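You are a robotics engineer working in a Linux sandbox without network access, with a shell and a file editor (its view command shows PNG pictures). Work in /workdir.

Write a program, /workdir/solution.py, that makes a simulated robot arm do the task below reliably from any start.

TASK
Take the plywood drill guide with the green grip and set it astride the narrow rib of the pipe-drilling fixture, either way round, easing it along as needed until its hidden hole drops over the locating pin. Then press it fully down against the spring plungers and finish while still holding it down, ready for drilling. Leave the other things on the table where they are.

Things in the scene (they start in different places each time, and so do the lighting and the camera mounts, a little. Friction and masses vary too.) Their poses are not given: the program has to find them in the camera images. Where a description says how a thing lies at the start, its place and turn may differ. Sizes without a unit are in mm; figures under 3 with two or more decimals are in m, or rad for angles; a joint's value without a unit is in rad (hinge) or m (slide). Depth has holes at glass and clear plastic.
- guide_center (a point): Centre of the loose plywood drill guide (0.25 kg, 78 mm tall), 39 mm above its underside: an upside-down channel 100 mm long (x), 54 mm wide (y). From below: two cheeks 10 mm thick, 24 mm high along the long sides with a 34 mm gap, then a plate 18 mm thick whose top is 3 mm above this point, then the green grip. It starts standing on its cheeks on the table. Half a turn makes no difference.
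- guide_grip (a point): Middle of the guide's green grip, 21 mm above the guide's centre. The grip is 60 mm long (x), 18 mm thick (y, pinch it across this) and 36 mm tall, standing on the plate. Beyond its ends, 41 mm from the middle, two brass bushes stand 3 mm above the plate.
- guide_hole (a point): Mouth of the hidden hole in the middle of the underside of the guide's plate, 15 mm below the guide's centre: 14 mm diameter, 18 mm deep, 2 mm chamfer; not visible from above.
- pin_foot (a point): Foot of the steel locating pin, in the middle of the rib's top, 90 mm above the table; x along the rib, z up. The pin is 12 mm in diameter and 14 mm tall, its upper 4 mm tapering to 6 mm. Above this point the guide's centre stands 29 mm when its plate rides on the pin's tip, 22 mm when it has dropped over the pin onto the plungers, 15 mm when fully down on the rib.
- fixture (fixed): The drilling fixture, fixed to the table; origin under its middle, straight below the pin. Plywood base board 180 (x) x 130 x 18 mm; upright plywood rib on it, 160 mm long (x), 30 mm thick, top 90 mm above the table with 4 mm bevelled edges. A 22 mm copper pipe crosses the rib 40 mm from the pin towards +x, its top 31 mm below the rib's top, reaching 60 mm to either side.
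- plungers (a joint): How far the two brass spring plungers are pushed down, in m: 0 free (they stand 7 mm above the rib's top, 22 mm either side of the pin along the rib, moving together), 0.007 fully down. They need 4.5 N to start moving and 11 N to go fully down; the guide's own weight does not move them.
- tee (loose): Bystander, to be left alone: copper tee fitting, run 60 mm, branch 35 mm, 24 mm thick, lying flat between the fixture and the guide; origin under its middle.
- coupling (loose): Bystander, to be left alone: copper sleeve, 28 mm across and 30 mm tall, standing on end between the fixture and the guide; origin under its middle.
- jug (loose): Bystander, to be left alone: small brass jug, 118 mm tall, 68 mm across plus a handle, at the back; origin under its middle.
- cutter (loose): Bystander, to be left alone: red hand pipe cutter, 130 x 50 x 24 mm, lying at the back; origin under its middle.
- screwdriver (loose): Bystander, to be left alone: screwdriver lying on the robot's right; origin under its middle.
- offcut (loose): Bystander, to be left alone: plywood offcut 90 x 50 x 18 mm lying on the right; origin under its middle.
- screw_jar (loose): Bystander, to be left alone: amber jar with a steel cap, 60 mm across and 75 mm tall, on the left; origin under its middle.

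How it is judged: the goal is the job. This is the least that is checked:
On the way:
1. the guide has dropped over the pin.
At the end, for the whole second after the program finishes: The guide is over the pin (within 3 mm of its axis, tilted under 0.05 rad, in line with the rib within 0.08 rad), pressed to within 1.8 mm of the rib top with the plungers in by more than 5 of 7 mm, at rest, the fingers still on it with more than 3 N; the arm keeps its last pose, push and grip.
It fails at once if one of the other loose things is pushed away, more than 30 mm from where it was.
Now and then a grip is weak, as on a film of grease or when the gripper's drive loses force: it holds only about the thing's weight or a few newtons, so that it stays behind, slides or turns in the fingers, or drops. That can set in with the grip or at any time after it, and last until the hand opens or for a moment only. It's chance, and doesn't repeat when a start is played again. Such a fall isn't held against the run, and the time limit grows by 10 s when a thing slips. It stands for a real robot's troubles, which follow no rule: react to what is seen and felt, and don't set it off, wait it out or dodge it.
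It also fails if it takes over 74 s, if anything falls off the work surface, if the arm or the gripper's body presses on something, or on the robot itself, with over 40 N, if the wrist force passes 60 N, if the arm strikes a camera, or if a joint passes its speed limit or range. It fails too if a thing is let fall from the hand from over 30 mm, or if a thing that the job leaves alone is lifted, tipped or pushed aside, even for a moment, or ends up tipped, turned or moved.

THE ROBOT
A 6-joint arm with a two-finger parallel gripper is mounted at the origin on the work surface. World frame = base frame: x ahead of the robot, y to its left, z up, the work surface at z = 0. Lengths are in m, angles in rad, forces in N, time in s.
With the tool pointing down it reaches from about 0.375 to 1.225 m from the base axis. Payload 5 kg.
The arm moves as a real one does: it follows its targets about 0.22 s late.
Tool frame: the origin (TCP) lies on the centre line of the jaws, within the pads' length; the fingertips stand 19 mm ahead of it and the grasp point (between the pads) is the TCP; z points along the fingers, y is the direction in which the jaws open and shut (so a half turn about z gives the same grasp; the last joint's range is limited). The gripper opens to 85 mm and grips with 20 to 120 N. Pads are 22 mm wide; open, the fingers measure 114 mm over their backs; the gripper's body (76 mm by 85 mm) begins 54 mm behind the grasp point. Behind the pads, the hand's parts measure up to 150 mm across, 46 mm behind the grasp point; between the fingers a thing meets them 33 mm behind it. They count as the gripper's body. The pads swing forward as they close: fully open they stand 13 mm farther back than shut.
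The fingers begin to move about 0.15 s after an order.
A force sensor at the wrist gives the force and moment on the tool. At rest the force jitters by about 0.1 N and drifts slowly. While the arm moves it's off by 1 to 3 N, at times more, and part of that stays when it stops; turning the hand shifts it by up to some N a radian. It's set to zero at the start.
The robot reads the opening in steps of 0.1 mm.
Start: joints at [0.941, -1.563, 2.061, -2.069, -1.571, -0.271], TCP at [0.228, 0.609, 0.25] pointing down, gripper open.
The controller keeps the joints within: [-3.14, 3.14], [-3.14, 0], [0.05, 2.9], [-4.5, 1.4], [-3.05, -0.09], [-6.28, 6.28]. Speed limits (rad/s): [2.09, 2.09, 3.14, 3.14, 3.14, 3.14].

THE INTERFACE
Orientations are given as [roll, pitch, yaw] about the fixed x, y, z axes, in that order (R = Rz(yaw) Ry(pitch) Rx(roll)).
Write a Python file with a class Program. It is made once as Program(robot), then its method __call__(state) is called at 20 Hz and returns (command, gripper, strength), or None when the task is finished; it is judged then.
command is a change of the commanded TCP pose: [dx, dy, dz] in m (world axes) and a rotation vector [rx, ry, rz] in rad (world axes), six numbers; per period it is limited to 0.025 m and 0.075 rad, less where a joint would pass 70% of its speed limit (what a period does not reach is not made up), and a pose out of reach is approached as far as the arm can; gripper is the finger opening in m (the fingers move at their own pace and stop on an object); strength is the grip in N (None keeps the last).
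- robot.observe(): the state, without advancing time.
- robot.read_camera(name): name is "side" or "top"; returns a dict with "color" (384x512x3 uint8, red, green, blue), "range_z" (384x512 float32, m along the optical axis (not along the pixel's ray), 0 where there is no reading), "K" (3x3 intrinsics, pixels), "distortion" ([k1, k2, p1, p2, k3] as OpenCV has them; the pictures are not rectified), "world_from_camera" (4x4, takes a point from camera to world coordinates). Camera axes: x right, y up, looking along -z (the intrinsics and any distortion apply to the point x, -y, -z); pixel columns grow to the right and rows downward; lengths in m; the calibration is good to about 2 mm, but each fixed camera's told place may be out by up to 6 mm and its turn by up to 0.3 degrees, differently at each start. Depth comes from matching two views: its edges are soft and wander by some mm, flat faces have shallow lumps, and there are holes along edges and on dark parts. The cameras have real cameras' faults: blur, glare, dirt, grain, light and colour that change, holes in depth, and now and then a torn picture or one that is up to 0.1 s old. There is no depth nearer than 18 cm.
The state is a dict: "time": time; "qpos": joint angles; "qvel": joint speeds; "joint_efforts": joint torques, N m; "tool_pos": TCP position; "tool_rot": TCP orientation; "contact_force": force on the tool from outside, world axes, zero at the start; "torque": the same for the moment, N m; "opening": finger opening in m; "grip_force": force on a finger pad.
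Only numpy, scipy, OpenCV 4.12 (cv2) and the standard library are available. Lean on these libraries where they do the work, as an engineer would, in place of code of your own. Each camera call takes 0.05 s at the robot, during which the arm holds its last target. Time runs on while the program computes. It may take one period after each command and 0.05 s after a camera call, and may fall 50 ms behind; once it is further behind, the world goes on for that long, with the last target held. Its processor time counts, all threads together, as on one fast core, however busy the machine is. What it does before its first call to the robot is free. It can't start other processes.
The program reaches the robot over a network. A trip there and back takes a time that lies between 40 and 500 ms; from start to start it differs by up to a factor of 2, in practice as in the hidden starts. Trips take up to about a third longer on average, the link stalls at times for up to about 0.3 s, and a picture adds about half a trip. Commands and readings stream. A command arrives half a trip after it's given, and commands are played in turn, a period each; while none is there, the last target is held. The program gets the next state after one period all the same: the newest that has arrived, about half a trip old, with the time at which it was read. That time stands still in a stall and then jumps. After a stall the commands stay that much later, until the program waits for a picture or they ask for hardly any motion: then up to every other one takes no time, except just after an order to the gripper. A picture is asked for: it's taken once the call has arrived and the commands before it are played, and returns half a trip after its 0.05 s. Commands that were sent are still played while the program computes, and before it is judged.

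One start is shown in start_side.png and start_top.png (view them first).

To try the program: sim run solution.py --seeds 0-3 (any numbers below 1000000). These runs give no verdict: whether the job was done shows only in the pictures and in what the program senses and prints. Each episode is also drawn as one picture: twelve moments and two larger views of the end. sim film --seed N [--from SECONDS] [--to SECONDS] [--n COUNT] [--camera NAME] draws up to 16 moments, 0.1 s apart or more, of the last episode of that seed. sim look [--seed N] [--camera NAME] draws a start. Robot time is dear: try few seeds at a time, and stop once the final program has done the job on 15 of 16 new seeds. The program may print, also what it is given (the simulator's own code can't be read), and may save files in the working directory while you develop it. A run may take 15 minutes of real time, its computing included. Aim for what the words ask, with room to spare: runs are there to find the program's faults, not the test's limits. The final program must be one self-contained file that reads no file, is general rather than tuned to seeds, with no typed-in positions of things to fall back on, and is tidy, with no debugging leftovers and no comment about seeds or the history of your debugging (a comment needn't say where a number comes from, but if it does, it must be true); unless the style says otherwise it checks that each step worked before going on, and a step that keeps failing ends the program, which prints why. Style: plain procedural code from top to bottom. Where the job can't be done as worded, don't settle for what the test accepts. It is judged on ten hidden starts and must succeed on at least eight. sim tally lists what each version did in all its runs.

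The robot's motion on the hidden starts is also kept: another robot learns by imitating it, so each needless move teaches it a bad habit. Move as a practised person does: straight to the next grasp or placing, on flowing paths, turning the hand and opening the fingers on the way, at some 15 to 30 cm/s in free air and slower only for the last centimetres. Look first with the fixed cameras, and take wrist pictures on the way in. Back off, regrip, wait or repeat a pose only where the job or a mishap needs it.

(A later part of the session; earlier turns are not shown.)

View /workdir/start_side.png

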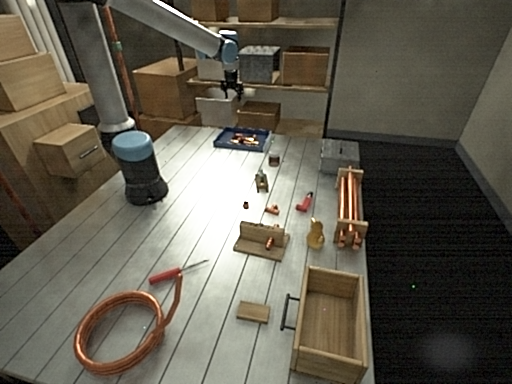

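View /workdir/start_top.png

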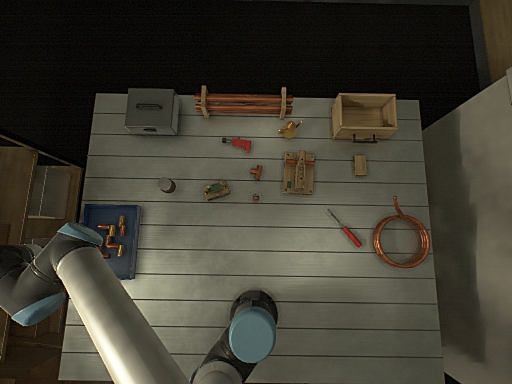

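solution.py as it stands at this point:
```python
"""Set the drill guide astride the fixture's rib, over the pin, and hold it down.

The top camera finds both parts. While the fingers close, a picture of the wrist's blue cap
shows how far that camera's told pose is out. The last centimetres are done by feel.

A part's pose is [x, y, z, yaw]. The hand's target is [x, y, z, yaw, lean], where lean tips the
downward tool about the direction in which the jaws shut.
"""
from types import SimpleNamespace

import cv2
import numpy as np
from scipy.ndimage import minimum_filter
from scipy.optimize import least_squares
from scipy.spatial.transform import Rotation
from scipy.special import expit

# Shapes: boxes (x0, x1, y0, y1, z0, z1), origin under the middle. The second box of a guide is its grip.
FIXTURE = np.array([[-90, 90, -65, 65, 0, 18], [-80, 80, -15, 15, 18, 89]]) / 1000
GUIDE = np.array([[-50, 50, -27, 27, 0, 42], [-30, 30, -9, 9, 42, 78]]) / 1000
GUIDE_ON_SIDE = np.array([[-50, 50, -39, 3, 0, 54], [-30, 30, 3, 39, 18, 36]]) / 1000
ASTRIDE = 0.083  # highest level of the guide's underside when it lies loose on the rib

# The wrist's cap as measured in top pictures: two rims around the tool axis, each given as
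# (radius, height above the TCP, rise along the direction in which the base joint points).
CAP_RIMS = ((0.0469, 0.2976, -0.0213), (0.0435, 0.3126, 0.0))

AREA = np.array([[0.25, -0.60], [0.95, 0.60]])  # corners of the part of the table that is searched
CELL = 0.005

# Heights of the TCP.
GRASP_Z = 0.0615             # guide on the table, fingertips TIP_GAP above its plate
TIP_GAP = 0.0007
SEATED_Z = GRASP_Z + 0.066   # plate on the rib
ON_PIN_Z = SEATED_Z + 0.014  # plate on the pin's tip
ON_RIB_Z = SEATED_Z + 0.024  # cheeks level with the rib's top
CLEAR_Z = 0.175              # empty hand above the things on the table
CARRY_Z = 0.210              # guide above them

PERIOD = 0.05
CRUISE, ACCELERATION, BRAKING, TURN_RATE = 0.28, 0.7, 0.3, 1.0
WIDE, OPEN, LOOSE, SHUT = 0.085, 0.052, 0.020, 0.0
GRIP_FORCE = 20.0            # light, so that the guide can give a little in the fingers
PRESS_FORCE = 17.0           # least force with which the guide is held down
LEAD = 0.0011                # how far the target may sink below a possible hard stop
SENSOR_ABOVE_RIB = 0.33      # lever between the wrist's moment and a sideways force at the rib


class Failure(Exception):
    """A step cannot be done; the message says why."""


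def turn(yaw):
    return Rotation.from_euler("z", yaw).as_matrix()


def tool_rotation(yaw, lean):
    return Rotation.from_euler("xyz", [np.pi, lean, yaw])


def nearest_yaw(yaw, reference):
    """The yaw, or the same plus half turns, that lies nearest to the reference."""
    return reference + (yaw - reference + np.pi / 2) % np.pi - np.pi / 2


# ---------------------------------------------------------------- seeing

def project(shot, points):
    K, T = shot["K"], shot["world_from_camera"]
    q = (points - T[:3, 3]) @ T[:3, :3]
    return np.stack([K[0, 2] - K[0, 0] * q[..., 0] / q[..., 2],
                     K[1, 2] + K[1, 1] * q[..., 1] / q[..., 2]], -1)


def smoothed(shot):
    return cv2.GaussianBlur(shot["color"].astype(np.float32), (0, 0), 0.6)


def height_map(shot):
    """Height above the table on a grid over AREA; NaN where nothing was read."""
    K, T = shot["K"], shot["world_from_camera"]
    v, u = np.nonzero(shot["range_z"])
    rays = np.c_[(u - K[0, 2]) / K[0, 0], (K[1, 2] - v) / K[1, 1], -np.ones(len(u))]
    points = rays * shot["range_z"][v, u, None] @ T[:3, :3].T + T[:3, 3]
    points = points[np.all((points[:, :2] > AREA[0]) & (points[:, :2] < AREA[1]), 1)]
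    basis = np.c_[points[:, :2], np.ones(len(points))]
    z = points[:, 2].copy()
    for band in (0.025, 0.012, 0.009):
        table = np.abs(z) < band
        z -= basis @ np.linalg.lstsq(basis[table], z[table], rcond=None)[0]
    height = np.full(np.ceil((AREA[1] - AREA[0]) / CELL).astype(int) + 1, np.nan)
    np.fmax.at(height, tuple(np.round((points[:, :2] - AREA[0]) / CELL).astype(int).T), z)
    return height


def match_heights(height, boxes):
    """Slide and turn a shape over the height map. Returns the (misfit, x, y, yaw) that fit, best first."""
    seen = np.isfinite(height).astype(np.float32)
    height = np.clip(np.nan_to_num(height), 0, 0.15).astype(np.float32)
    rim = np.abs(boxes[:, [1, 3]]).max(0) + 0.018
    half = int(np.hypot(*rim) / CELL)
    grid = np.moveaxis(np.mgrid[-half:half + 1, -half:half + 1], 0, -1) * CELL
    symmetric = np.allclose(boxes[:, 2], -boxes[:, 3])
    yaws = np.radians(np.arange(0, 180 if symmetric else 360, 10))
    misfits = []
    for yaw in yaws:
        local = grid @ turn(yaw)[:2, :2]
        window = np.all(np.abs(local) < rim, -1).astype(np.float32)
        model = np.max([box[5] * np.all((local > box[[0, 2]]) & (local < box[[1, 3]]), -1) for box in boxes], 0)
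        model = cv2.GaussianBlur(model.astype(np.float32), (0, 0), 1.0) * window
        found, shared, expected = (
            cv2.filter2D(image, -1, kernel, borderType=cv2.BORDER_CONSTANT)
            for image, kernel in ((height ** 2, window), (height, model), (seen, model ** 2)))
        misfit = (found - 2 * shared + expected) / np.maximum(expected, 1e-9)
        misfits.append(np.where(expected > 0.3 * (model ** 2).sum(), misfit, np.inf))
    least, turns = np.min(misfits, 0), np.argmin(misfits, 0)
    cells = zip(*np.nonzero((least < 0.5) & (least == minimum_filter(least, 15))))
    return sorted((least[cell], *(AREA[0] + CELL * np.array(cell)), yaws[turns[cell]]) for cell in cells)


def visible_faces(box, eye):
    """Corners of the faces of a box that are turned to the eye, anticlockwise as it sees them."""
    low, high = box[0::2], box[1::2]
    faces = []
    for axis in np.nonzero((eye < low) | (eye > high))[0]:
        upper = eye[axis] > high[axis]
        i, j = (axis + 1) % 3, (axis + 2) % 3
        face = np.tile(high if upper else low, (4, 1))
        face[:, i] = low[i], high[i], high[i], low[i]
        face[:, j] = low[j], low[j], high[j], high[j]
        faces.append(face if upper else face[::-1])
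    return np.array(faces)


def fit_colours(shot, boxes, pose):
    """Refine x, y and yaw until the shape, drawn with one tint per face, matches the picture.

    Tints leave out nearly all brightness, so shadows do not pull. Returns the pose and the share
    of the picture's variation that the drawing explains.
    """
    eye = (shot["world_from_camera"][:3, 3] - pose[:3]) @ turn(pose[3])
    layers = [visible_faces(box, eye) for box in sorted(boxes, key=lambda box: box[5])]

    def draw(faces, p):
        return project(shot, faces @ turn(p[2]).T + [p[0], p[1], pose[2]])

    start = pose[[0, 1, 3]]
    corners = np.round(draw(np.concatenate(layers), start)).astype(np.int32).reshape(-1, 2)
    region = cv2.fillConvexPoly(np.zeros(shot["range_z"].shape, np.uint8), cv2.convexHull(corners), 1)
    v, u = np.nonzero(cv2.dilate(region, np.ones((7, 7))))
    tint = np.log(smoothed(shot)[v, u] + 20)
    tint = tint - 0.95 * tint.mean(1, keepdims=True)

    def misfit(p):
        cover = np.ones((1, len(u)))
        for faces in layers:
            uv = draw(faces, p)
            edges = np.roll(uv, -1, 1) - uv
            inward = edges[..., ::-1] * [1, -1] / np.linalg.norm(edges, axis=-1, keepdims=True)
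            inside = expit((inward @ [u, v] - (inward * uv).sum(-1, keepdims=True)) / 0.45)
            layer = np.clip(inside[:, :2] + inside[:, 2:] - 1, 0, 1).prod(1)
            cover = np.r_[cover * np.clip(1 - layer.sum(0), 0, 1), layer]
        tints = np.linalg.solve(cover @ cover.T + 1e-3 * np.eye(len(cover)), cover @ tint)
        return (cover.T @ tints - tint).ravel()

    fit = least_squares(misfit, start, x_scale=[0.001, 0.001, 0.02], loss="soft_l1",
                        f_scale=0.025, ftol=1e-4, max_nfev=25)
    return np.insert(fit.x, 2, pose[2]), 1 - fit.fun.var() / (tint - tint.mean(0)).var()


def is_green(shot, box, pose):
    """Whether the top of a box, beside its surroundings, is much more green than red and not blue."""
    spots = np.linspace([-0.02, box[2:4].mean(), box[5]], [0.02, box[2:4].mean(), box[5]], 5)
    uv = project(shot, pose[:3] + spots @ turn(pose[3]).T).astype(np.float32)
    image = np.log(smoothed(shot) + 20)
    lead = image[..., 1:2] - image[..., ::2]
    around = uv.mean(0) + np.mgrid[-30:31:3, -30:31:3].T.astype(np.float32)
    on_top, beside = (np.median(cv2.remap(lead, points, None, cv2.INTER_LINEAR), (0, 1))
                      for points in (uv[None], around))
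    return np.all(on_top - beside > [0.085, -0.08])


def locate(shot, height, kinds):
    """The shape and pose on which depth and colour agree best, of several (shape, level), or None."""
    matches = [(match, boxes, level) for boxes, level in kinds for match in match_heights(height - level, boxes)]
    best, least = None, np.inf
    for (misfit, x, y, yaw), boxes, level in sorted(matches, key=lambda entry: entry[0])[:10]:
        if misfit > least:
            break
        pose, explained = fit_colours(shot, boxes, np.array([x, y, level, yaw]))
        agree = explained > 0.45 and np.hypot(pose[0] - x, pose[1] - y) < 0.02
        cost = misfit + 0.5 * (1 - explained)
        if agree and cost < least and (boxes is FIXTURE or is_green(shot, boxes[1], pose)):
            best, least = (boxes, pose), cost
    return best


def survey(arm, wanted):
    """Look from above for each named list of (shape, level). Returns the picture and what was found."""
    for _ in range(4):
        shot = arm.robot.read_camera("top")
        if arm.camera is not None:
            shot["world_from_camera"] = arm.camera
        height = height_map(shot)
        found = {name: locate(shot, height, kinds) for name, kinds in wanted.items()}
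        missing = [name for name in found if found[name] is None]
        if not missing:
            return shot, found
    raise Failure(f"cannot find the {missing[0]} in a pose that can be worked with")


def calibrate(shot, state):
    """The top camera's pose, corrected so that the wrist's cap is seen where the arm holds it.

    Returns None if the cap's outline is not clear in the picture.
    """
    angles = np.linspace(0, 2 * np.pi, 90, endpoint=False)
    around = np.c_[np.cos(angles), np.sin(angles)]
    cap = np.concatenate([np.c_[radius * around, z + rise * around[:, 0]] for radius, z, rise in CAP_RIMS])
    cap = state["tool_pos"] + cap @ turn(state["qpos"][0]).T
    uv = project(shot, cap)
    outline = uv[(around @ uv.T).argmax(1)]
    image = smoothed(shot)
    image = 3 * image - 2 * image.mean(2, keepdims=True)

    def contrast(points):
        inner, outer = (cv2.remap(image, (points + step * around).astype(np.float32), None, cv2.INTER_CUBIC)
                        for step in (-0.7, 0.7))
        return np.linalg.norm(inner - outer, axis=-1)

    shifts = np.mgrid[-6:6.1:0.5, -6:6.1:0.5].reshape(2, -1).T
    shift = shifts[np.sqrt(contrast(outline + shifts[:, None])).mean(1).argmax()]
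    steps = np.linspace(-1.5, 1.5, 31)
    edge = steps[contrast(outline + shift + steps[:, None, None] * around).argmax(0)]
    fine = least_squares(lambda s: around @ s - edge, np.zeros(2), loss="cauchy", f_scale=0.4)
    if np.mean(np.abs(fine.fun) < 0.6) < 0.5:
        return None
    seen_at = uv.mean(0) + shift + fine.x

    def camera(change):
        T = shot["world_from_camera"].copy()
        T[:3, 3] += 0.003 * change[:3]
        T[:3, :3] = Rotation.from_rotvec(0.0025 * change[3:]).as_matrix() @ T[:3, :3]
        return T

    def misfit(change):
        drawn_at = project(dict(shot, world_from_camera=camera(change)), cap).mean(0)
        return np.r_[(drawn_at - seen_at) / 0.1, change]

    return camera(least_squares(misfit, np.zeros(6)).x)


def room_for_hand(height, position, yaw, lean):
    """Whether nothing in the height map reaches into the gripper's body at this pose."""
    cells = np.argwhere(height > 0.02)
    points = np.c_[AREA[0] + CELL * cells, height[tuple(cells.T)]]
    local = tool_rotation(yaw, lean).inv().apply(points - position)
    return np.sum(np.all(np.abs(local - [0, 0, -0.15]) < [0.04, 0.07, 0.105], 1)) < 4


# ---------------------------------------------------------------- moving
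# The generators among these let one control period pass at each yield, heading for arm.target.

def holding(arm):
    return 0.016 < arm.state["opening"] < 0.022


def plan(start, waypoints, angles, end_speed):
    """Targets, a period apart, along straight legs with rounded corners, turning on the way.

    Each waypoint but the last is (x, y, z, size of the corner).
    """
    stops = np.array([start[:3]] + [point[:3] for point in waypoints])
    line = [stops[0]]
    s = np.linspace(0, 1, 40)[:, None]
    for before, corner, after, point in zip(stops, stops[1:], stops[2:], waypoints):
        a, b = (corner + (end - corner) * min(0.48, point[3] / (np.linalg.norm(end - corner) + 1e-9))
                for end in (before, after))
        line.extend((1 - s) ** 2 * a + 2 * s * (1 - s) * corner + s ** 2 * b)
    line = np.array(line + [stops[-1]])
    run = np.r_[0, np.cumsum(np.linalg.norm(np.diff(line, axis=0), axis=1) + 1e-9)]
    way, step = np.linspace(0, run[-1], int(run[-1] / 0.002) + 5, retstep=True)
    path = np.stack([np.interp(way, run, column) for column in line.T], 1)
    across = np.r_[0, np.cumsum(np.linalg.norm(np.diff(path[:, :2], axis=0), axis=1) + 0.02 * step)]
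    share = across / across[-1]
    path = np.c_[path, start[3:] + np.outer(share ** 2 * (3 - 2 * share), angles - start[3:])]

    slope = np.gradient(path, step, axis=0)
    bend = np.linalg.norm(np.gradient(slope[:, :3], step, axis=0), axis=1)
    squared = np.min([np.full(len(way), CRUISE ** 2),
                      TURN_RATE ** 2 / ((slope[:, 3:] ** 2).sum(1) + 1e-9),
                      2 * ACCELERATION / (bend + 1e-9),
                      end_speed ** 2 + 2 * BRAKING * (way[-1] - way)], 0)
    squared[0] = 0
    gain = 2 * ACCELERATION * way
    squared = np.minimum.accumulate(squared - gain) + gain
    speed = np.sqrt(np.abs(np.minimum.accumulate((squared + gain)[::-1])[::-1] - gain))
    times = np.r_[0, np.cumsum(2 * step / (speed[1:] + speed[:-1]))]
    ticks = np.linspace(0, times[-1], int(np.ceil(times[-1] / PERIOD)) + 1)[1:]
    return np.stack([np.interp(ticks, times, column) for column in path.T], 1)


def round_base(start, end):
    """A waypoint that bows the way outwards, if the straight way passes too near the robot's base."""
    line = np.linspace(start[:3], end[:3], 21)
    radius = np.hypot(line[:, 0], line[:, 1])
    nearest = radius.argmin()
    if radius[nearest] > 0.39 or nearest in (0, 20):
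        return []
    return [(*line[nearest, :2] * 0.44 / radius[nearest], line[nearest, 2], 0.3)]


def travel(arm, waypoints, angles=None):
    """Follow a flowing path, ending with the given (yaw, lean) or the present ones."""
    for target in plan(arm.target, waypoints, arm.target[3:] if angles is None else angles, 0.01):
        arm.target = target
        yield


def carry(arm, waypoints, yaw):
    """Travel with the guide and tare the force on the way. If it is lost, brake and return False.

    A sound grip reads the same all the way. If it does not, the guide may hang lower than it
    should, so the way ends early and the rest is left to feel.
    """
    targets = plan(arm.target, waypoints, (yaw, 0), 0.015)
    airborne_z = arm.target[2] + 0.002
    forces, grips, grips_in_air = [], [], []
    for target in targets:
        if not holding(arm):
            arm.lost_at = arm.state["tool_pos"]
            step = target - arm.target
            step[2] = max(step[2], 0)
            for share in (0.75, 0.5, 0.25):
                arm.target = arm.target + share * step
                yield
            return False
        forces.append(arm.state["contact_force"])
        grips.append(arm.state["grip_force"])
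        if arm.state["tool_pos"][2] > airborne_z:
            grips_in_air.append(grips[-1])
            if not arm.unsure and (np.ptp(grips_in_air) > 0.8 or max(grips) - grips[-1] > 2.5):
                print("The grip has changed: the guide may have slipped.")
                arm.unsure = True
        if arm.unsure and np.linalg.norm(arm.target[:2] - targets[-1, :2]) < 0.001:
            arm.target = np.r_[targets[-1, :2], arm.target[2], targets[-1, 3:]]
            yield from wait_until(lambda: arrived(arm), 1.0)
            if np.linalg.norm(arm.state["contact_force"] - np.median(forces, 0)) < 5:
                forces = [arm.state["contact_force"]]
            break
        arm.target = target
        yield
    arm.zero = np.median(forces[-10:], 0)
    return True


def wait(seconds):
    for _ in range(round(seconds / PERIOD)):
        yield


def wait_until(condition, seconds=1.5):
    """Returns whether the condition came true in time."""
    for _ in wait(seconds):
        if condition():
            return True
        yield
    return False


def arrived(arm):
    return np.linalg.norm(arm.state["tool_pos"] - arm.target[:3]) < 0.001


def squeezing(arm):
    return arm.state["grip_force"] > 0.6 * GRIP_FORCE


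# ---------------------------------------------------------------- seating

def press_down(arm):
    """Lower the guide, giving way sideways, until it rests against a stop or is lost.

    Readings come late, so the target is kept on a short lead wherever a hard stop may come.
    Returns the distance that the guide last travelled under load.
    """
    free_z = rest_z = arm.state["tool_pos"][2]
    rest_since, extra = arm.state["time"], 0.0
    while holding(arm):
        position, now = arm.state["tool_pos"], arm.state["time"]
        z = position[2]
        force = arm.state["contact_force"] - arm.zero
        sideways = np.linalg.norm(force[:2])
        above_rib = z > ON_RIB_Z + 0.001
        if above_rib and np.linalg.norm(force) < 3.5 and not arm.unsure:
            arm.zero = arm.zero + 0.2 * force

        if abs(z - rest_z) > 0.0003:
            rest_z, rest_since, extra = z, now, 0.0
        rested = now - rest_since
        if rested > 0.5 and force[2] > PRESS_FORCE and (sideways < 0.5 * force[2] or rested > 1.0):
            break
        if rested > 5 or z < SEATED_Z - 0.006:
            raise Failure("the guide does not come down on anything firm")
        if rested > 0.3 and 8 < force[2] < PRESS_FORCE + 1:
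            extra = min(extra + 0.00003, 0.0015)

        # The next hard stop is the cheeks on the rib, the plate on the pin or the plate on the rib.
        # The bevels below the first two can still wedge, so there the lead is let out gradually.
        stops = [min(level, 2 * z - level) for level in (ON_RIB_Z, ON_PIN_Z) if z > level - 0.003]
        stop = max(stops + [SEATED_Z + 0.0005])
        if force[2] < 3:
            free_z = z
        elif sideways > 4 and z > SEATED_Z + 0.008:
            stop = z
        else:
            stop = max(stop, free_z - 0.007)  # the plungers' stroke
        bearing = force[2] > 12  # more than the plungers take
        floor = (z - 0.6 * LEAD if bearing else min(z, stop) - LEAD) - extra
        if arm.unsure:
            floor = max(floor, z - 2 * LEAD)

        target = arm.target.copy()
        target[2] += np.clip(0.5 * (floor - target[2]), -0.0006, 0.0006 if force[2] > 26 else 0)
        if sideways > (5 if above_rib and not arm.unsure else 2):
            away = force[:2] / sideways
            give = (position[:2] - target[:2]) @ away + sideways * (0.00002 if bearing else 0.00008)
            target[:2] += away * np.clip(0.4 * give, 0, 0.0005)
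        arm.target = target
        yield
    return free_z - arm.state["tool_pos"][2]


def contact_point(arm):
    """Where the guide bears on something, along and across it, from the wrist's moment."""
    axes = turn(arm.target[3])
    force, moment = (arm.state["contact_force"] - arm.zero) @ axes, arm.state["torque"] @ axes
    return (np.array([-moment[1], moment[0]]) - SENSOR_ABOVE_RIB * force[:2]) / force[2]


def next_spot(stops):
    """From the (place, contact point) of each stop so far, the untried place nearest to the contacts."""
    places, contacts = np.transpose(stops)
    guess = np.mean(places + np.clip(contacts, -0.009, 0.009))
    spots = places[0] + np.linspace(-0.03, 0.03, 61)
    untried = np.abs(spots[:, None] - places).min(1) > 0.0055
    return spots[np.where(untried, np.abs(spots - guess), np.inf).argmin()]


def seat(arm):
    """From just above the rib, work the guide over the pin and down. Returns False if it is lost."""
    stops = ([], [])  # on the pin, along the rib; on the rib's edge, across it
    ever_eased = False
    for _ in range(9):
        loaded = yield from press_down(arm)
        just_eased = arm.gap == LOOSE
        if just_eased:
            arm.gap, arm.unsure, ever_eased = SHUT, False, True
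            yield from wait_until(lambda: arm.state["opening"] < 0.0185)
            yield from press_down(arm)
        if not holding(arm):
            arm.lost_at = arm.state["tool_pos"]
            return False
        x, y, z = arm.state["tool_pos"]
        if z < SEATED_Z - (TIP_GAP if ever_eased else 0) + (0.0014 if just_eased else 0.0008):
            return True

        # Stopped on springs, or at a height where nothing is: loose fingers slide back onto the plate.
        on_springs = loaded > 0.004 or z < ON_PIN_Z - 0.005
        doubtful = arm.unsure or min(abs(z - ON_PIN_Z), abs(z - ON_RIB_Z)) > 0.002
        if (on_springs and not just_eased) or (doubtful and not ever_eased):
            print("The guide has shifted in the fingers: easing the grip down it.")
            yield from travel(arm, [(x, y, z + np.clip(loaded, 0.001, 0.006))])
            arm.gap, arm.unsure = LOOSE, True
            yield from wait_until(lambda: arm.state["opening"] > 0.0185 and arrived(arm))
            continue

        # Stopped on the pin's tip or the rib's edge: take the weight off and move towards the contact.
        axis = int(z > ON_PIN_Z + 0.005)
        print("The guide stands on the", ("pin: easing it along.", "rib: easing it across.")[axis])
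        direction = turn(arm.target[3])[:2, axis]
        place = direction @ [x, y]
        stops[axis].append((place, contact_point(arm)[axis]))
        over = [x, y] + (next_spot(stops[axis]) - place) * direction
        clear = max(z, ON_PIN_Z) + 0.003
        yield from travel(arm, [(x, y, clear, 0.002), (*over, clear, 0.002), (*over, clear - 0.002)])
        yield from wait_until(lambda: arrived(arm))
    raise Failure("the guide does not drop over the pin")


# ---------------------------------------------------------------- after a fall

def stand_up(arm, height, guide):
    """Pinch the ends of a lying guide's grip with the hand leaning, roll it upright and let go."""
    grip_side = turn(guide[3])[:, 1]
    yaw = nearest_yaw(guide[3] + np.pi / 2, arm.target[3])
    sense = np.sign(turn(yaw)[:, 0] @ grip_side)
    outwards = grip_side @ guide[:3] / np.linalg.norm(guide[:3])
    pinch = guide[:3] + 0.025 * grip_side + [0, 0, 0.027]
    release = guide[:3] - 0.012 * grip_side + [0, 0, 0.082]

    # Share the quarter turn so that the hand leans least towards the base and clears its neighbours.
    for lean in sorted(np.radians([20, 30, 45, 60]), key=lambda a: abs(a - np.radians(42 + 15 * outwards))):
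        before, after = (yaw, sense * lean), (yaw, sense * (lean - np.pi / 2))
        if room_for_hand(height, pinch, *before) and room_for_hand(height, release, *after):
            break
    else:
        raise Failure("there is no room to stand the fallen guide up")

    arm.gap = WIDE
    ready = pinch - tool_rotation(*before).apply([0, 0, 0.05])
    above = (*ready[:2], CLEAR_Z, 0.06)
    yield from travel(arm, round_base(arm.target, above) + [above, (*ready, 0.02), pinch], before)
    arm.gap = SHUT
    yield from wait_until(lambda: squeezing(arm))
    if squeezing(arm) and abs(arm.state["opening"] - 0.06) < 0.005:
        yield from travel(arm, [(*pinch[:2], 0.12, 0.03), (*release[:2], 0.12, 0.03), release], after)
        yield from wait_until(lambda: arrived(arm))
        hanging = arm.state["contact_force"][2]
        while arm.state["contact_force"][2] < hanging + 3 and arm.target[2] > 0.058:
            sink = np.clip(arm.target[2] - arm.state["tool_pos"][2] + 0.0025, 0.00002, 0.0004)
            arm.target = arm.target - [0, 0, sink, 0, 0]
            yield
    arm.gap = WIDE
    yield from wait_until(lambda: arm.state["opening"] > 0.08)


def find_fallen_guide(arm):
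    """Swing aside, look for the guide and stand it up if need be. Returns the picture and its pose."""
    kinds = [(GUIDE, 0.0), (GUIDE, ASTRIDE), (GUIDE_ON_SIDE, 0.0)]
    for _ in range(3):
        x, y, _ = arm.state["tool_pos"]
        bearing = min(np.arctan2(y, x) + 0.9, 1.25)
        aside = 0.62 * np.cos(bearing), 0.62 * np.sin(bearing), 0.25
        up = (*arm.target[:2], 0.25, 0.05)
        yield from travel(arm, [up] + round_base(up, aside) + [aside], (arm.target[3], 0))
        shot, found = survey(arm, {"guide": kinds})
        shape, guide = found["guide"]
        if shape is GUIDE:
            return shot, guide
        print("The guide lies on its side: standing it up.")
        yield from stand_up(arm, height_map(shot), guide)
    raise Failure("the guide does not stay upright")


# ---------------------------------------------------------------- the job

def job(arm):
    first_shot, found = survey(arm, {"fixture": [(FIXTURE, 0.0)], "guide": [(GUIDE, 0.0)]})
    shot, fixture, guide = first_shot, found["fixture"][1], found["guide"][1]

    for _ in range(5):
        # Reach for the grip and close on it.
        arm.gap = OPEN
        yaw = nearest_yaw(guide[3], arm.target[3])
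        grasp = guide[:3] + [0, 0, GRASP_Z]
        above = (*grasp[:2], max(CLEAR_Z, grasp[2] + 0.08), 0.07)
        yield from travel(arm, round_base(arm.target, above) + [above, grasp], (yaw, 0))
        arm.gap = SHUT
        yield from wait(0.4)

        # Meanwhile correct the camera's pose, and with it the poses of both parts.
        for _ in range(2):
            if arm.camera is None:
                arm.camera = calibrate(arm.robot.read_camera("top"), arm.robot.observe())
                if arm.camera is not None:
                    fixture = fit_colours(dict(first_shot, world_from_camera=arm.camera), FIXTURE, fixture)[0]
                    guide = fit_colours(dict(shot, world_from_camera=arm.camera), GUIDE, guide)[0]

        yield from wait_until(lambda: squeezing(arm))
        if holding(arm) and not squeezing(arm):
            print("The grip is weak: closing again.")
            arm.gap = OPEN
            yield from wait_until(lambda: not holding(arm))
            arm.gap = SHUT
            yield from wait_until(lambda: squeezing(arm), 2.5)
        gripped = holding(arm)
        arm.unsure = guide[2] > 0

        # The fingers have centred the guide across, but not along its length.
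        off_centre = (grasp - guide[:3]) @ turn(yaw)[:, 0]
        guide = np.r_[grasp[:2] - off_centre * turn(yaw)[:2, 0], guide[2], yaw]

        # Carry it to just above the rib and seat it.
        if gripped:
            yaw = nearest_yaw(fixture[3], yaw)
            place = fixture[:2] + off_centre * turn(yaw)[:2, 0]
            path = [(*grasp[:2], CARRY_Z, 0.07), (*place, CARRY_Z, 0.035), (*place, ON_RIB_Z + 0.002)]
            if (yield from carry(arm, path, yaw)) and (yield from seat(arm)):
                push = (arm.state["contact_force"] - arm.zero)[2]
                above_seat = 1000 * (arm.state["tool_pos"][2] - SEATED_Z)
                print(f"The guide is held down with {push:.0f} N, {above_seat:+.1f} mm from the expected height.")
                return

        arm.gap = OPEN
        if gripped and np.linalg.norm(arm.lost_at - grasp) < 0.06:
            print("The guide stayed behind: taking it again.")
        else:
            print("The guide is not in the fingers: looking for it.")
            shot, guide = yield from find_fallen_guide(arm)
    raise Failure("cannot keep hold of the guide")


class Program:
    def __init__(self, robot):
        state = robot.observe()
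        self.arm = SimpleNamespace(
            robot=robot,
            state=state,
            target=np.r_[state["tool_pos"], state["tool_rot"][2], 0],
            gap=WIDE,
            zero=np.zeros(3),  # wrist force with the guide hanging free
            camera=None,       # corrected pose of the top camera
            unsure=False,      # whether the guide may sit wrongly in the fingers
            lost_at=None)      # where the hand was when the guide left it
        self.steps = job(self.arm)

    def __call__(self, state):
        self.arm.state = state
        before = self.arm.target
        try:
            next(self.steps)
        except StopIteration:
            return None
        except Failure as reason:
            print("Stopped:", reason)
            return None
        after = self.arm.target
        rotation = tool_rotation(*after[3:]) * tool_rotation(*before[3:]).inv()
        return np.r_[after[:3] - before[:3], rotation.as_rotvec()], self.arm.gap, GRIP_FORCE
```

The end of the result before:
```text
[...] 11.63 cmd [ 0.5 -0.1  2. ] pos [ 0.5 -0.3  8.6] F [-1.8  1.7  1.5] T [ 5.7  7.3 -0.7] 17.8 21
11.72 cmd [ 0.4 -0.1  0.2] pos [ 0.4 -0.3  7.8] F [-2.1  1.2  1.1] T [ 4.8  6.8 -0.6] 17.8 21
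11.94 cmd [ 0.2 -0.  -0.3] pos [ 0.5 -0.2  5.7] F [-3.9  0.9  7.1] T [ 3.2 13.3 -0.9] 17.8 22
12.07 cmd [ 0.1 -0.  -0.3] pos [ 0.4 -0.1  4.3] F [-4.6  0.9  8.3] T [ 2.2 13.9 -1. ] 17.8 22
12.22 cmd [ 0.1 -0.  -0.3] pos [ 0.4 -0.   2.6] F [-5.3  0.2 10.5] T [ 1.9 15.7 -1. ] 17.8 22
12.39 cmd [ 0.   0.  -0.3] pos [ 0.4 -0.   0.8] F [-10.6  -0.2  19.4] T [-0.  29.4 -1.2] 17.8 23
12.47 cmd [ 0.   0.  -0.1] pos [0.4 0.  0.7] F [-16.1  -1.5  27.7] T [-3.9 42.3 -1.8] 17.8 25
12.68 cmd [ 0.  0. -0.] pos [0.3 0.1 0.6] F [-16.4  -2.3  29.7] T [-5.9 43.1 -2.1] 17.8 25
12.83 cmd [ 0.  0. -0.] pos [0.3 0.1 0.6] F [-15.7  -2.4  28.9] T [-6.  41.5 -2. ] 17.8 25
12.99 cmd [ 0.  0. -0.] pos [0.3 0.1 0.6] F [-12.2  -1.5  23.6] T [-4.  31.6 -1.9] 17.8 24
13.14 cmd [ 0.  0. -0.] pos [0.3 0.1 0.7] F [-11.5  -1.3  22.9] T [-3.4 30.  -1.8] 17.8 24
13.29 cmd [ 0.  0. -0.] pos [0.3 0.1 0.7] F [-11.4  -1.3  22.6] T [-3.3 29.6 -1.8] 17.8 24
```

```bash
cd /workdir; cat > t11.py <<'E'
from solution import *
import glob,pickle,os
np.set_printoptions(precision=1,suppress=True,linewidth=200)
rows=[];seen=set()
for f in sorted(glob.glob('data/r_*')):
    shots,log=pickle.load(open(f,'rb'))
    if len(shots)!=2: continue
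    c=shots[0][1];e=log[-1][1]
    if abs(e['tool_pos'][2]-SEATED_Z)>.001 or len(log[0][0])<5: continue
    h=height_map(c);F=locate(c,h,[(FIXTURE,0.)])[1];G=locate(c,h,[(GUIDE,0.)])[1];T=calibrate(*shots[1][1:])
    c2=dict(c,world_from_camera=T);F2=fit_colours(c2,FIXTURE,F)[0];G2=fit_colours(c2,GUIDE,G)[0]
    st=shots[1][2];off=(st['tool_pos']-G2[:3])@turn(st['tool_rot'][2])[:,0]
    yaw=e['tool_rot'][2];truth=e['tool_pos'][:2]-off*turn(yaw)[:2,0]
    K,Tt=c['K'],c['world_from_camera'];v,u=np.nonzero(c['range_z'])
    P=np.c_[(u-K[0,2])/K[0,0],(K[1,2]-v)/K[1,1],-np.ones(len(u))]*c['range_z'][v,u,None]@Tt[:3,:3].T+Tt[:3,3]
    P=P[(P[:,0]>.1)&(P[:,0]<.95)&(abs(P[:,1])<.6)];B=np.c_[P[:,:2]-[.55,0],np.ones(len(P))];z=P[:,2].copy();pl=0
    for b in (.025,.012,.009):
        k=abs(z)<b;d=np.linalg.lstsq(B[k],z[k],rcond=None)[0];z-=B@d;pl=pl+d
    rows.append(np.r_[(truth-F2[:2])*1e3,pl*1e3,(F2-G2)[1],F2[1],(F2-F)[:2]*1e3])
    print(f[7:14],F2[:2].round(2)*1e3,G2[:2].round(2)*1e3,'err',rows[-1][:2],'cal',(F2-F)[:2]*1e3,'plane',pl*1e3)
R=np.array(rows);print(R.mean(0),R.std(0))
for k in (0,1):
    A=np.c_[R[:,2:5],R[:,4]*R[:,5],R[:,6],np.ones(len(R))];co=np.linalg.lstsq(A,R[:,k],rcond=None)[0];print(co.round(2).tolist(),(R[:,k]-A@co).std())
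E
python3 t11.py
```

```text
0.28815 [500. 230.] [ 530. -250.] err [0.4 3.1] cal [0.4 3.2] plane [ 2.8 -4.3 -0.3]
0.29069 [560. 240.] [ 530. -220.] err [-1.7  0.8] cal [-5.4 -9.5] plane [3.1 5.2 4.7]
0.29168 [ 470. -190.] [510.  50.] err [-0.6  0.4] cal [ 5.3 -1.3] plane [-1.7 -0.7  1. ]
0.29214 [540. 340.] [ 510. -340.] err [4.2 0.5] cal [-1.6 -3.1] plane [-2.7  2.6  4.7]
0.29563 [ 450. -120.] [430. 290.] err [-1.4  1.8] cal [4.4 2.3] plane [ 1.4 -3.  -2.5]
0.29615 [440.  80.] [ 600. -220.] err [ 2.1 -0.8] cal [-7.3 -1.7] plane [ 3.6  1.3 -4.1]
0.30538 [ 530. -260.] [500. 260.] err [ 0.8 -3.5] cal [-0.  -1.4] plane [ 1.9  2.6 -6.3]
0.31183 [600. 120.] [ 630. -220.] err [1.4 0.3] cal [1.5 6.4] plane [-1.  -2.1 -6.8]
0.31588 [ 560. -200.] [580. 180.] err [-1.8  0.5] cal [ 2.3 -8.5] plane [ 0.5 -0.7 -3.8]
0.31710 [510. 200.] [ 490. -200.] err [0.5 0. ] cal [-1.1  3.6] plane [-0.8 -4.2 -0.2]
0.31830 [ 420. -280.] [530. 120.] err [-1.6 -1.1] cal [-2.4 -6.9] plane [ 1.3  1.8 -3.8]
0.31901 [600. 210.] [ 510. -110.] err [0.7 0.5] cal [-4.9 -3.8] plane [3.7 0.7 0.1]
0.32153 [570. 200.] [ 530. -240.] err [0.5 0.1] cal [0.3 0.3] plane [-0.1  4.2  2.8]
0.32273 [540. 200.] [ 390. -250.] err [1.1 0.5] cal [ 6.2 -6.8] plane [-1.8  2.2  0. ]
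[ 0.3  0.2  0.7  0.4 -1.   0.1  0.1 -0.2 -1.9] [1.6 1.4 2.1 2.9 3.5 0.4 0.2 3.9 4.7]
[-0.31, 0.09, -0.32, 0.26, 7.74, -0.44] 1.0270995067760544
[0.11, -0.3, 0.29, -0.21, 0.28, 0.69] 0.8075550298244534
```

```bash
cd /workdir; cp solution.py old.py; python3 - <<'E'
s=open('solution.py').read()
def rep(a,b):
    global s
    assert s.count(a)==1,a
    s=s.replace(a,b)
a=s.index("def height_map(");b=s.index("def match_heights(")
s=s[:a]+'''def table_points(shot):
    """Depth points within AREA, their z measured from the table, and the table's apparent slope."""
    K, T = shot["K"], shot["world_from_camera"]
    v, u = np.nonzero(shot["range_z"])
    rays = np.c_[(u - K[0, 2]) / K[0, 0], (K[1, 2] - v) / K[1, 1], -np.ones(len(u))]
    points = rays * shot["range_z"][v, u, None] @ T[:3, :3].T + T[:3, 3]
    points = points[np.all((points[:, :2] > AREA[0]) & (points[:, :2] < AREA[1]), 1)]
    basis = np.c_[points[:, :2], np.ones(len(points))]
    plane = np.zeros(3)
    for band in (0.025, 0.012, 0.009):
        table = np.abs(points[:, 2] - basis @ plane) < band
        plane = np.linalg.lstsq(basis[table], points[table, 2], rcond=None)[0]
    points[:, 2] -= basis @ plane
    return points, plane[:2]


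def height_map(shot):
    """Height above the table on a grid over AREA; NaN where nothing was read."""
    points, _ = table_points(shot)
    height = np.full(np.ceil((AREA[1] - AREA[0]) / CELL).astype(int) + 1, np.nan)
    np.fmax.at(height, tuple(np.round((points[:, :2] - AREA[0]) / CELL).astype(int).T), points[:, 2])
    return height


'''+s[b:]
rep('''def calibrate(shot, state):
    """The top camera's pose, corrected so that the wrist's cap is seen where the arm holds it.
''','''def calibrate(shot, state, slope):
    """The top camera's pose, corrected to put the wrist's cap where it is and take out the table's slope.
''')
rep('''    def camera(change):
        T = shot["world_from_camera"].copy()
        T[:3, 3] += 0.003 * change[:3]
        T[:3, :3] = Rotation.from_rotvec(0.0025 * change[3:]).as_matrix() @ T[:3, :3]
        return T

    def misfit(change):
        drawn_at = project(dict(shot, world_from_camera=camera(change)), cap).mean(0)
        return np.r_[(drawn_at - seen_at) / 0.1, change]

    return camera(least_squares(misfit, np.zeros(6)).x)
''','''    def camera(change):
        T = shot["world_from_camera"].copy()
        T[:3, 3] += change[:3]
        T[:3, :3] = Rotation.from_rotvec(change[3:]).as_matrix() @ T[:3, :3]
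        return T

    def misfit(change):
        """Cap, slope and the size of the change, each divided by its likely error."""
        drawn_at = project(dict(shot, world_from_camera=camera(change)), cap).mean(0)
        return np.r_[(drawn_at - seen_at) / 0.15, (slope + [-change[4], change[3]]) / 0.0015, change / 0.003]

    return camera(least_squares(misfit, np.zeros(6), x_scale=0.003).x)
''')
rep('''arm.robot.observe())
                if arm.camera''','''arm.robot.observe(), slope)
                if arm.camera''')
rep('''found["guide"][1]

    for _ in range(5)''','''found["guide"][1]
    _, slope = table_points(first_shot)

    for _ in range(5)''')
rep('''            give = (position[:2] - target[:2]) @ away + sideways * (0.00002 if bearing else 0.00008)
''','''            # A bevel lets the guide slide; pressed on a flat it sticks, and would shake if given much.
            on_bevel = not arm.unsure and (0.001 < ON_RIB_Z - z < 0.005 or 0.001 < ON_PIN_Z - z < 0.006)
            softness = 0.00015 if on_bevel else 0.00002 if bearing else 0.00008
            give = (position[:2] - target[:2]) @ away + softness * sideways
''')
rep("(sideways < 0.5 * force[2] or rested > 1.0)","(sideways < 0.3 * force[2] or rested > 1.0)")
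rep("(0.0014 if just_eased else 0.0008)","(0.0014 if just_eased else 0.001)")
open('solution.py','w').write(s)
E
sed -i 's/T=calibrate(\*shots\[1\]\[1:\])/T=calibrate(*shots[1][1:],table_points(c)[1])/' t11.py; python3 t11.py; python3 mk.py dev.py; python3 mk.py devA.py off=0,-2;  python3 mk.py devB.py off=4,0; sim run devA.py --seeds 107 | grep -v drawn;  sim run devB.py --seeds 11 | grep -v drawn; sim run devB.py --seeds 105 | grep -v drawn
```

```text
0.28815 [500. 230.] [ 530. -250.] err [-0.1  1.6] cal [0.2 4.5] plane [ 2.8 -4.3 -0.3]
0.29069 [560. 240.] [ 530. -220.] err [-1.5  1.6] cal [ -6.1 -10.3] plane [3.1 5.2 4.7]
0.29168 [ 470. -190.] [510.  50.] err [-0.5 -0.1] cal [ 5.  -0.9] plane [-1.7 -0.7  1. ]
0.29214 [540. 340.] [ 510. -340.] err [3.1 1. ] cal [-0.4 -3.7] plane [-2.7  2.6  4.7]
0.29563 [ 450. -120.] [430. 300.] err [-0.8  1.2] cal [3. 3.] plane [ 1.4 -3.  -2.5]
0.29615 [440.  80.] [ 600. -220.] err [ 2.2 -0.6] cal [-7.4 -1.9] plane [ 3.6  1.3 -4.1]
0.30538 [ 530. -260.] [500. 260.] err [ 1.8 -3.1] cal [-0.6 -1.9] plane [ 1.9  2.6 -6.3]
0.31183 [600. 120.] [ 630. -220.] err [1.3 0.3] cal [1.5 6.5] plane [-1.  -2.1 -6.8]
0.31588 [ 560. -190.] [580. 180.] err [-0.9 -0.6] cal [ 1.5 -7.3] plane [ 0.5 -0.7 -3.8]
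0.31710 [510. 200.] [ 490. -200.] err [ 0.3 -0.8] cal [-0.3  4.6] plane [-0.8 -4.2 -0.2]
0.31830 [ 420. -280.] [530. 120.] err [-1.4 -1.3] cal [-2.8 -6.6] plane [ 1.3  1.8 -3.8]
0.31901 [600. 210.] [ 510. -110.] err [0.7 0.3] cal [-5.2 -3.7] plane [3.7 0.7 0.1]
0.32153 [570. 200.] [ 530. -240.] err [0.2 1.5] cal [ 0.1 -1. ] plane [-0.1  4.2  2.8]
0.32273 [540. 200.] [ 390. -250.] err [1.6 0.2] cal [ 5.6 -6.5] plane [-1.8  2.2  0. ]
[ 0.4  0.1  0.7  0.4 -1.   0.1  0.1 -0.4 -1.8] [1.4 1.3 2.1 2.9 3.5 0.4 0.2 3.7 4.8]
[-0.26, 0.13, -0.36, 0.25, 6.38, -0.34] 0.8828678303740232
[0.07, -0.07, 0.26, -0.24, 1.08, 0.44] 0.7693507554240175
seed 107: ran (15.12 s, 0.29 s of it while the program computed)
  peaks (forces smoothed over 0.04 s; joint_speed as a share of its limit): {'wrist_N': 20.31, 'joint_speed': 0.33}
  printed:
    aim error [0.7 4.2] off 1.3 at [0.498  0.2312]
    The guide is held down with 21 N, +0.2 mm from the expected height.
    data/r_0.28815.pkl END height 0.2 mm F [-6.2 -1.5 21.3] open 17.8 grip 24 shots 2
1 run
seed 11: ran (19.11 s, 0.31 s of it while the program computed)
  peaks (forces smoothed over 0.04 s; joint_speed as a share of its limit): {'wrist_N': 27.92, 'joint_speed': 0.29}
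  printed:
    blocked 13.3 0.9 [ 3.8899 -6.5912] [-5.1693  4.5704 23.1949] 9.7417
    The guide stands on the pin: easing it along.
    blocked 13.7 0.5 [-0.8501 -5.3659] [-4.9093  4.0864 21.5199] 11.5333
    The guide stands on the pin: easing it along.
    blocked 13.6 0.5 [-5.6844 -4.4649] [-3.8215  3.7793 19.7988] 13.3417
    The guide stands on the pin: easing it along.
    aim error [-5.6 -0.6] off -5.0 at [ 0.4671 -0.191 ]
    The guide is held down with 27 N, -0.1 mm from the expected height.
    data/r_0.29168.pkl END height -0.1 mm F [-11.3   8.5  27. ] open 17.8 grip 25 shots 2
1 run
seed 105: ran (16.04 s, 0.35 s of it while the program computed)
  peaks (forces smoothed over 0.04 s; joint_speed as a share of its limit): {'wrist_N': 17.86, 'joint_speed': 0.32}
  printed:
    blocked 13.7 1.2 [-15.0988  10.5799] [-3.3139 -1.0494 17.7405] 10.7917
    The guide stands on the pin: easing it along.
    aim error [-7.1  1.5] off 6.8 at [0.5698 0.237 ]
    The guide is held down with 18 N, +0.4 mm from the expected height.
    data/r_0.29069.pkl END height 0.4 mm F [-4.6 -0.5 18.2] open 17.8 grip 23 shots 2
1 run
```

```bash
cd /workdir; md5sum solution.py; sim run solution.py --seeds 200-207 | grep -v "printed"
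```

```text
cca60102cc704422068ae31eaa4ab953  solution.py
seed 200: ran (15.51 s, 0.3 s of it while the program computed)
  peaks (forces smoothed over 0.04 s; joint_speed as a share of its limit): {'wrist_N': 28.7, 'joint_speed': 0.4}
    The guide is held down with 20 N, +0.1 mm from the expected height.
seed 201: ran (14.66 s, 0.3 s of it while the program computed)
  peaks (forces smoothed over 0.04 s; joint_speed as a share of its limit): {'wrist_N': 19.65, 'joint_speed': 0.31}
    The guide is held down with 20 N, +0.3 mm from the expected height.
seed 202: ran (13.33 s, 0.28 s of it while the program computed)
  peaks (forces smoothed over 0.04 s; joint_speed as a share of its limit): {'wrist_N': 22.17, 'joint_speed': 0.51}
    The guide is held down with 23 N, +0.2 mm from the expected height.
seed 203: ran (14.73 s, 0.29 s of it while the program computed)
  peaks (forces smoothed over 0.04 s; joint_speed as a share of its limit): {'wrist_N': 19.01, 'joint_speed': 0.45}
    The guide is held down with 20 N, +0.3 mm from the expected height.
seed 204: ran (16.47 s, 0.4 s of it while the program computed)
  peaks (forces smoothed over 0.04 s; joint_speed as a share of its limit): {'wrist_N': 22.28, 'joint_speed': 0.32}
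    The guide is held down with 22 N, +0.2 mm from the expected height.
seed 205: ran (13.81 s, 0.26 s of it while the program computed)
  peaks (forces smoothed over 0.04 s; joint_speed as a share of its limit): {'wrist_N': 16.75, 'joint_speed': 0.44}
    The guide is held down with 18 N, +0.4 mm from the expected height.
seed 206: ran (15.17 s, 0.27 s of it while the program computed)
  peaks (forces smoothed over 0.04 s; joint_speed as a share of its limit): {'wrist_N': 20.7, 'joint_speed': 0.46}
    The guide is held down with 22 N, +0.3 mm from the expected height.
seed 207: ran (15.93 s, 0.26 s of it while the program computed)
  peaks (forces smoothed over 0.04 s; joint_speed as a share of its limit): {'wrist_N': 17.42, 'joint_speed': 0.4}
    The guide is held down with 18 N, +0.3 mm from the expected height.
seed 200 drawn, picture: /workdir/pics/film_99_200.png
seed 201 drawn, picture: /workdir/pics/film_99_201.png
seed 202 drawn, picture: /workdir/pics/film_99_202.png
seed 203 drawn, picture: /workdir/pics/film_99_203.png
seed 204 drawn, picture: /workdir/pics/film_99_204.png
seed 205 drawn, picture: /workdir/pics/film_99_205.png
seed 206 drawn, picture: /workdir/pics/film_99_206.png
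seed 207 drawn, picture: /workdir/pics/film_99_207.png
8 run
```

```bash
cd /workdir; sim run solution.py --seeds 208-215 | grep -v "printed"
```

View /workdir/pics/film_99_202.png

```text
seed 208: ran (14.82 s, 0.3 s of it while the program computed)
  peaks (forces smoothed over 0.04 s; joint_speed as a share of its limit): {'wrist_N': 19.76, 'joint_speed': 0.31}
    The guide is held down with 21 N, +0.3 mm from the expected height.
seed 209: ran (14.88 s, 0.28 s of it while the program computed)
  peaks (forces smoothed over 0.04 s; joint_speed as a share of its limit): {'wrist_N': 19.28, 'joint_speed': 0.39}
    The guide is held down with 20 N, +0.4 mm from the expected height.
seed 210: ran (13.87 s, 0.28 s of it while the program computed)
  peaks (forces smoothed over 0.04 s; joint_speed as a share of its limit): {'wrist_N': 38.7, 'joint_speed': 0.28}
    The guide is held down with 30 N, +0.2 mm from the expected height.
seed 211: ran (32.52 s, 0.64 s of it while the program computed)
  peaks (forces smoothed over 0.04 s; joint_speed as a share of its limit): {'wrist_N': 27.69, 'joint_speed': 0.33}
    The guide stands on the pin: easing it along.
    The guide stands on the pin: easing it along.
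    The guide stands on the pin: easing it along.
    The guide stands on the pin: easing it along.
    The guide stands on the pin: easing it along.
    The guide has shifted in the fingers: easing the grip down it.
    The guide is held down with 19 N, -0.6 mm from the expected height.
seed 212: ran (16.27 s, 0.28 s of it while the program computed)
  peaks (forces smoothed over 0.04 s; joint_speed as a share of its limit): {'wrist_N': 28.11, 'joint_speed': 0.26}
    The grip has changed: the guide may have slipped.
    The guide stayed behind: taking it again.
    The guide is held down with 19 N, +0.2 mm from the expected height.
seed 213: ran (13.21 s, 0.34 s of it while the program computed)
  peaks (forces smoothed over 0.04 s; joint_speed as a share of its limit): {'wrist_N': 27.67, 'joint_speed': 0.27}
    The guide is held down with 23 N, +0.3 mm from the expected height.
seed 214: ran (18.78 s, 0.27 s of it while the program computed)
  peaks (forces smoothed over 0.04 s; joint_speed as a share of its limit): {'wrist_N': 24.97, 'joint_speed': 0.33}
    The grip has changed: the guide may have slipped.
    The guide stayed behind: taking it again.
    The guide is held down with 25 N, +0.1 mm from the expected height.
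seed 215: ran (15.37 s, 0.24 s of it while the program computed)
  peaks (forces smoothed over 0.04 s; joint_speed as a share of its limit): {'wrist_N': 23.5, 'joint_speed': 0.41}
    The guide is held down with 24 N, +0.2 mm from the expected height.
seed 208 drawn, picture: /workdir/pics/film_107_208.png
seed 209 drawn, picture: /workdir/pics/film_107_209.png
seed 210 drawn, picture: /workdir/pics/film_107_210.png
seed 211 drawn, picture: /workdir/pics/film_107_211.png
seed 212 drawn, picture: /workdir/pics/film_107_212.png
seed 213 drawn, picture: /workdir/pics/film_107_213.png
seed 214 drawn, picture: /workdir/pics/film_107_214.png
seed 215 drawn, picture: /workdir/pics/film_107_215.png
8 run
```

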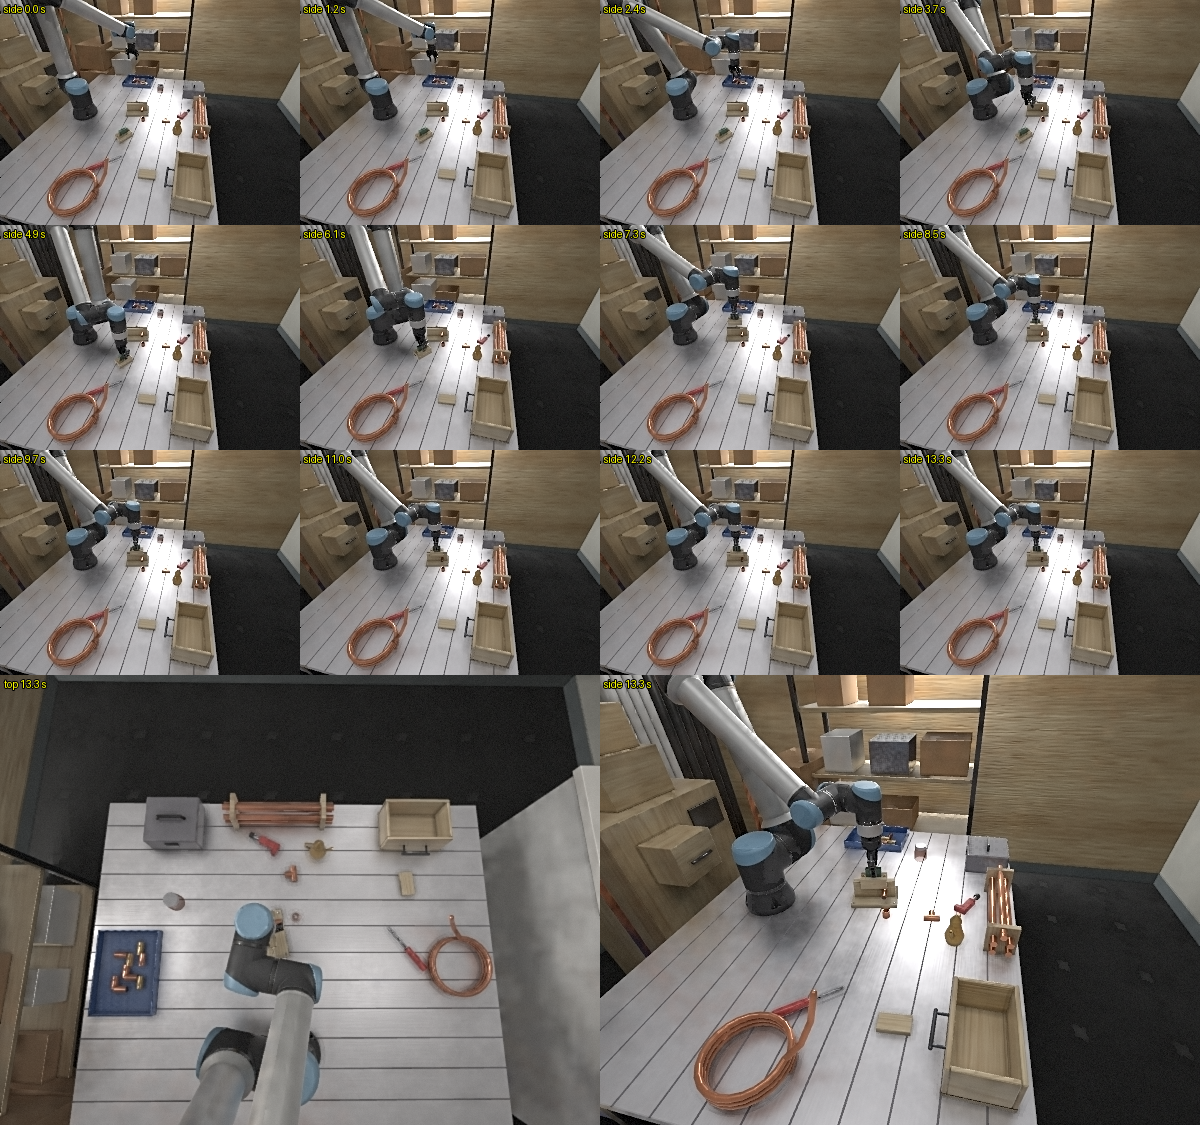

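View /workdir/pics/film_107_211.png

```bash
cd /workdir; python3 mk.py dev.py; sim run dev.py --seeds 211
```

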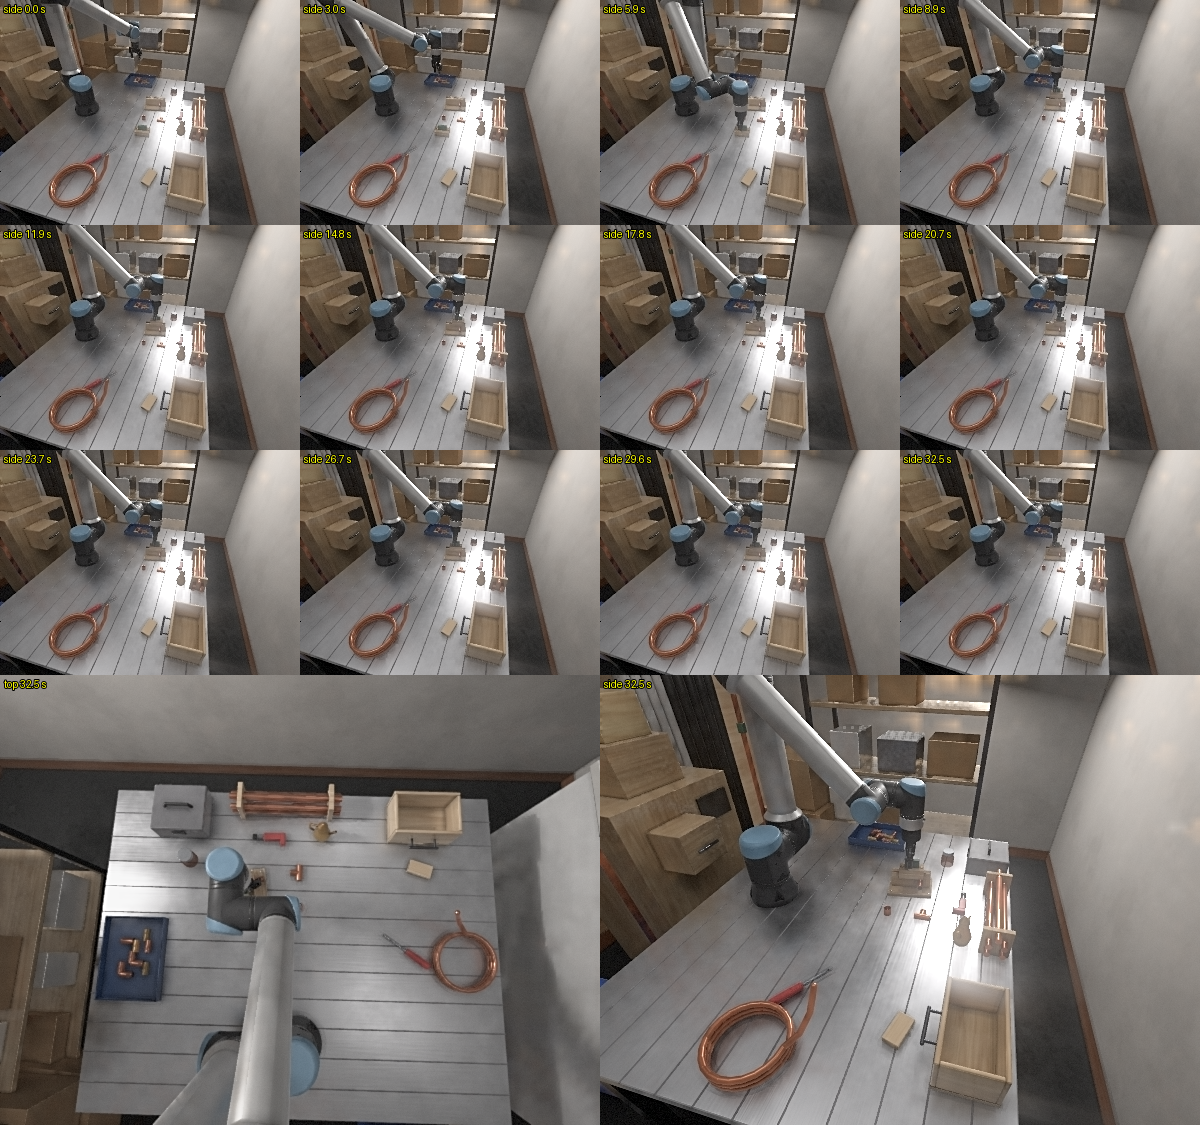

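```text
seed 211: ran (4.35 s, 1.72 s of it while the program computed)
  peaks (forces smoothed over 0.04 s; joint_speed as a share of its limit): {'wrist_N': 0.03, 'joint_speed': 0.0}
  printed:
    Stopped: cannot find the guide in a pose that can be worked with
    data/r_0.30388.pkl END height 122.8 mm F [0. 0. 0.] open 85.4 grip 0 shots 4
1 run
```

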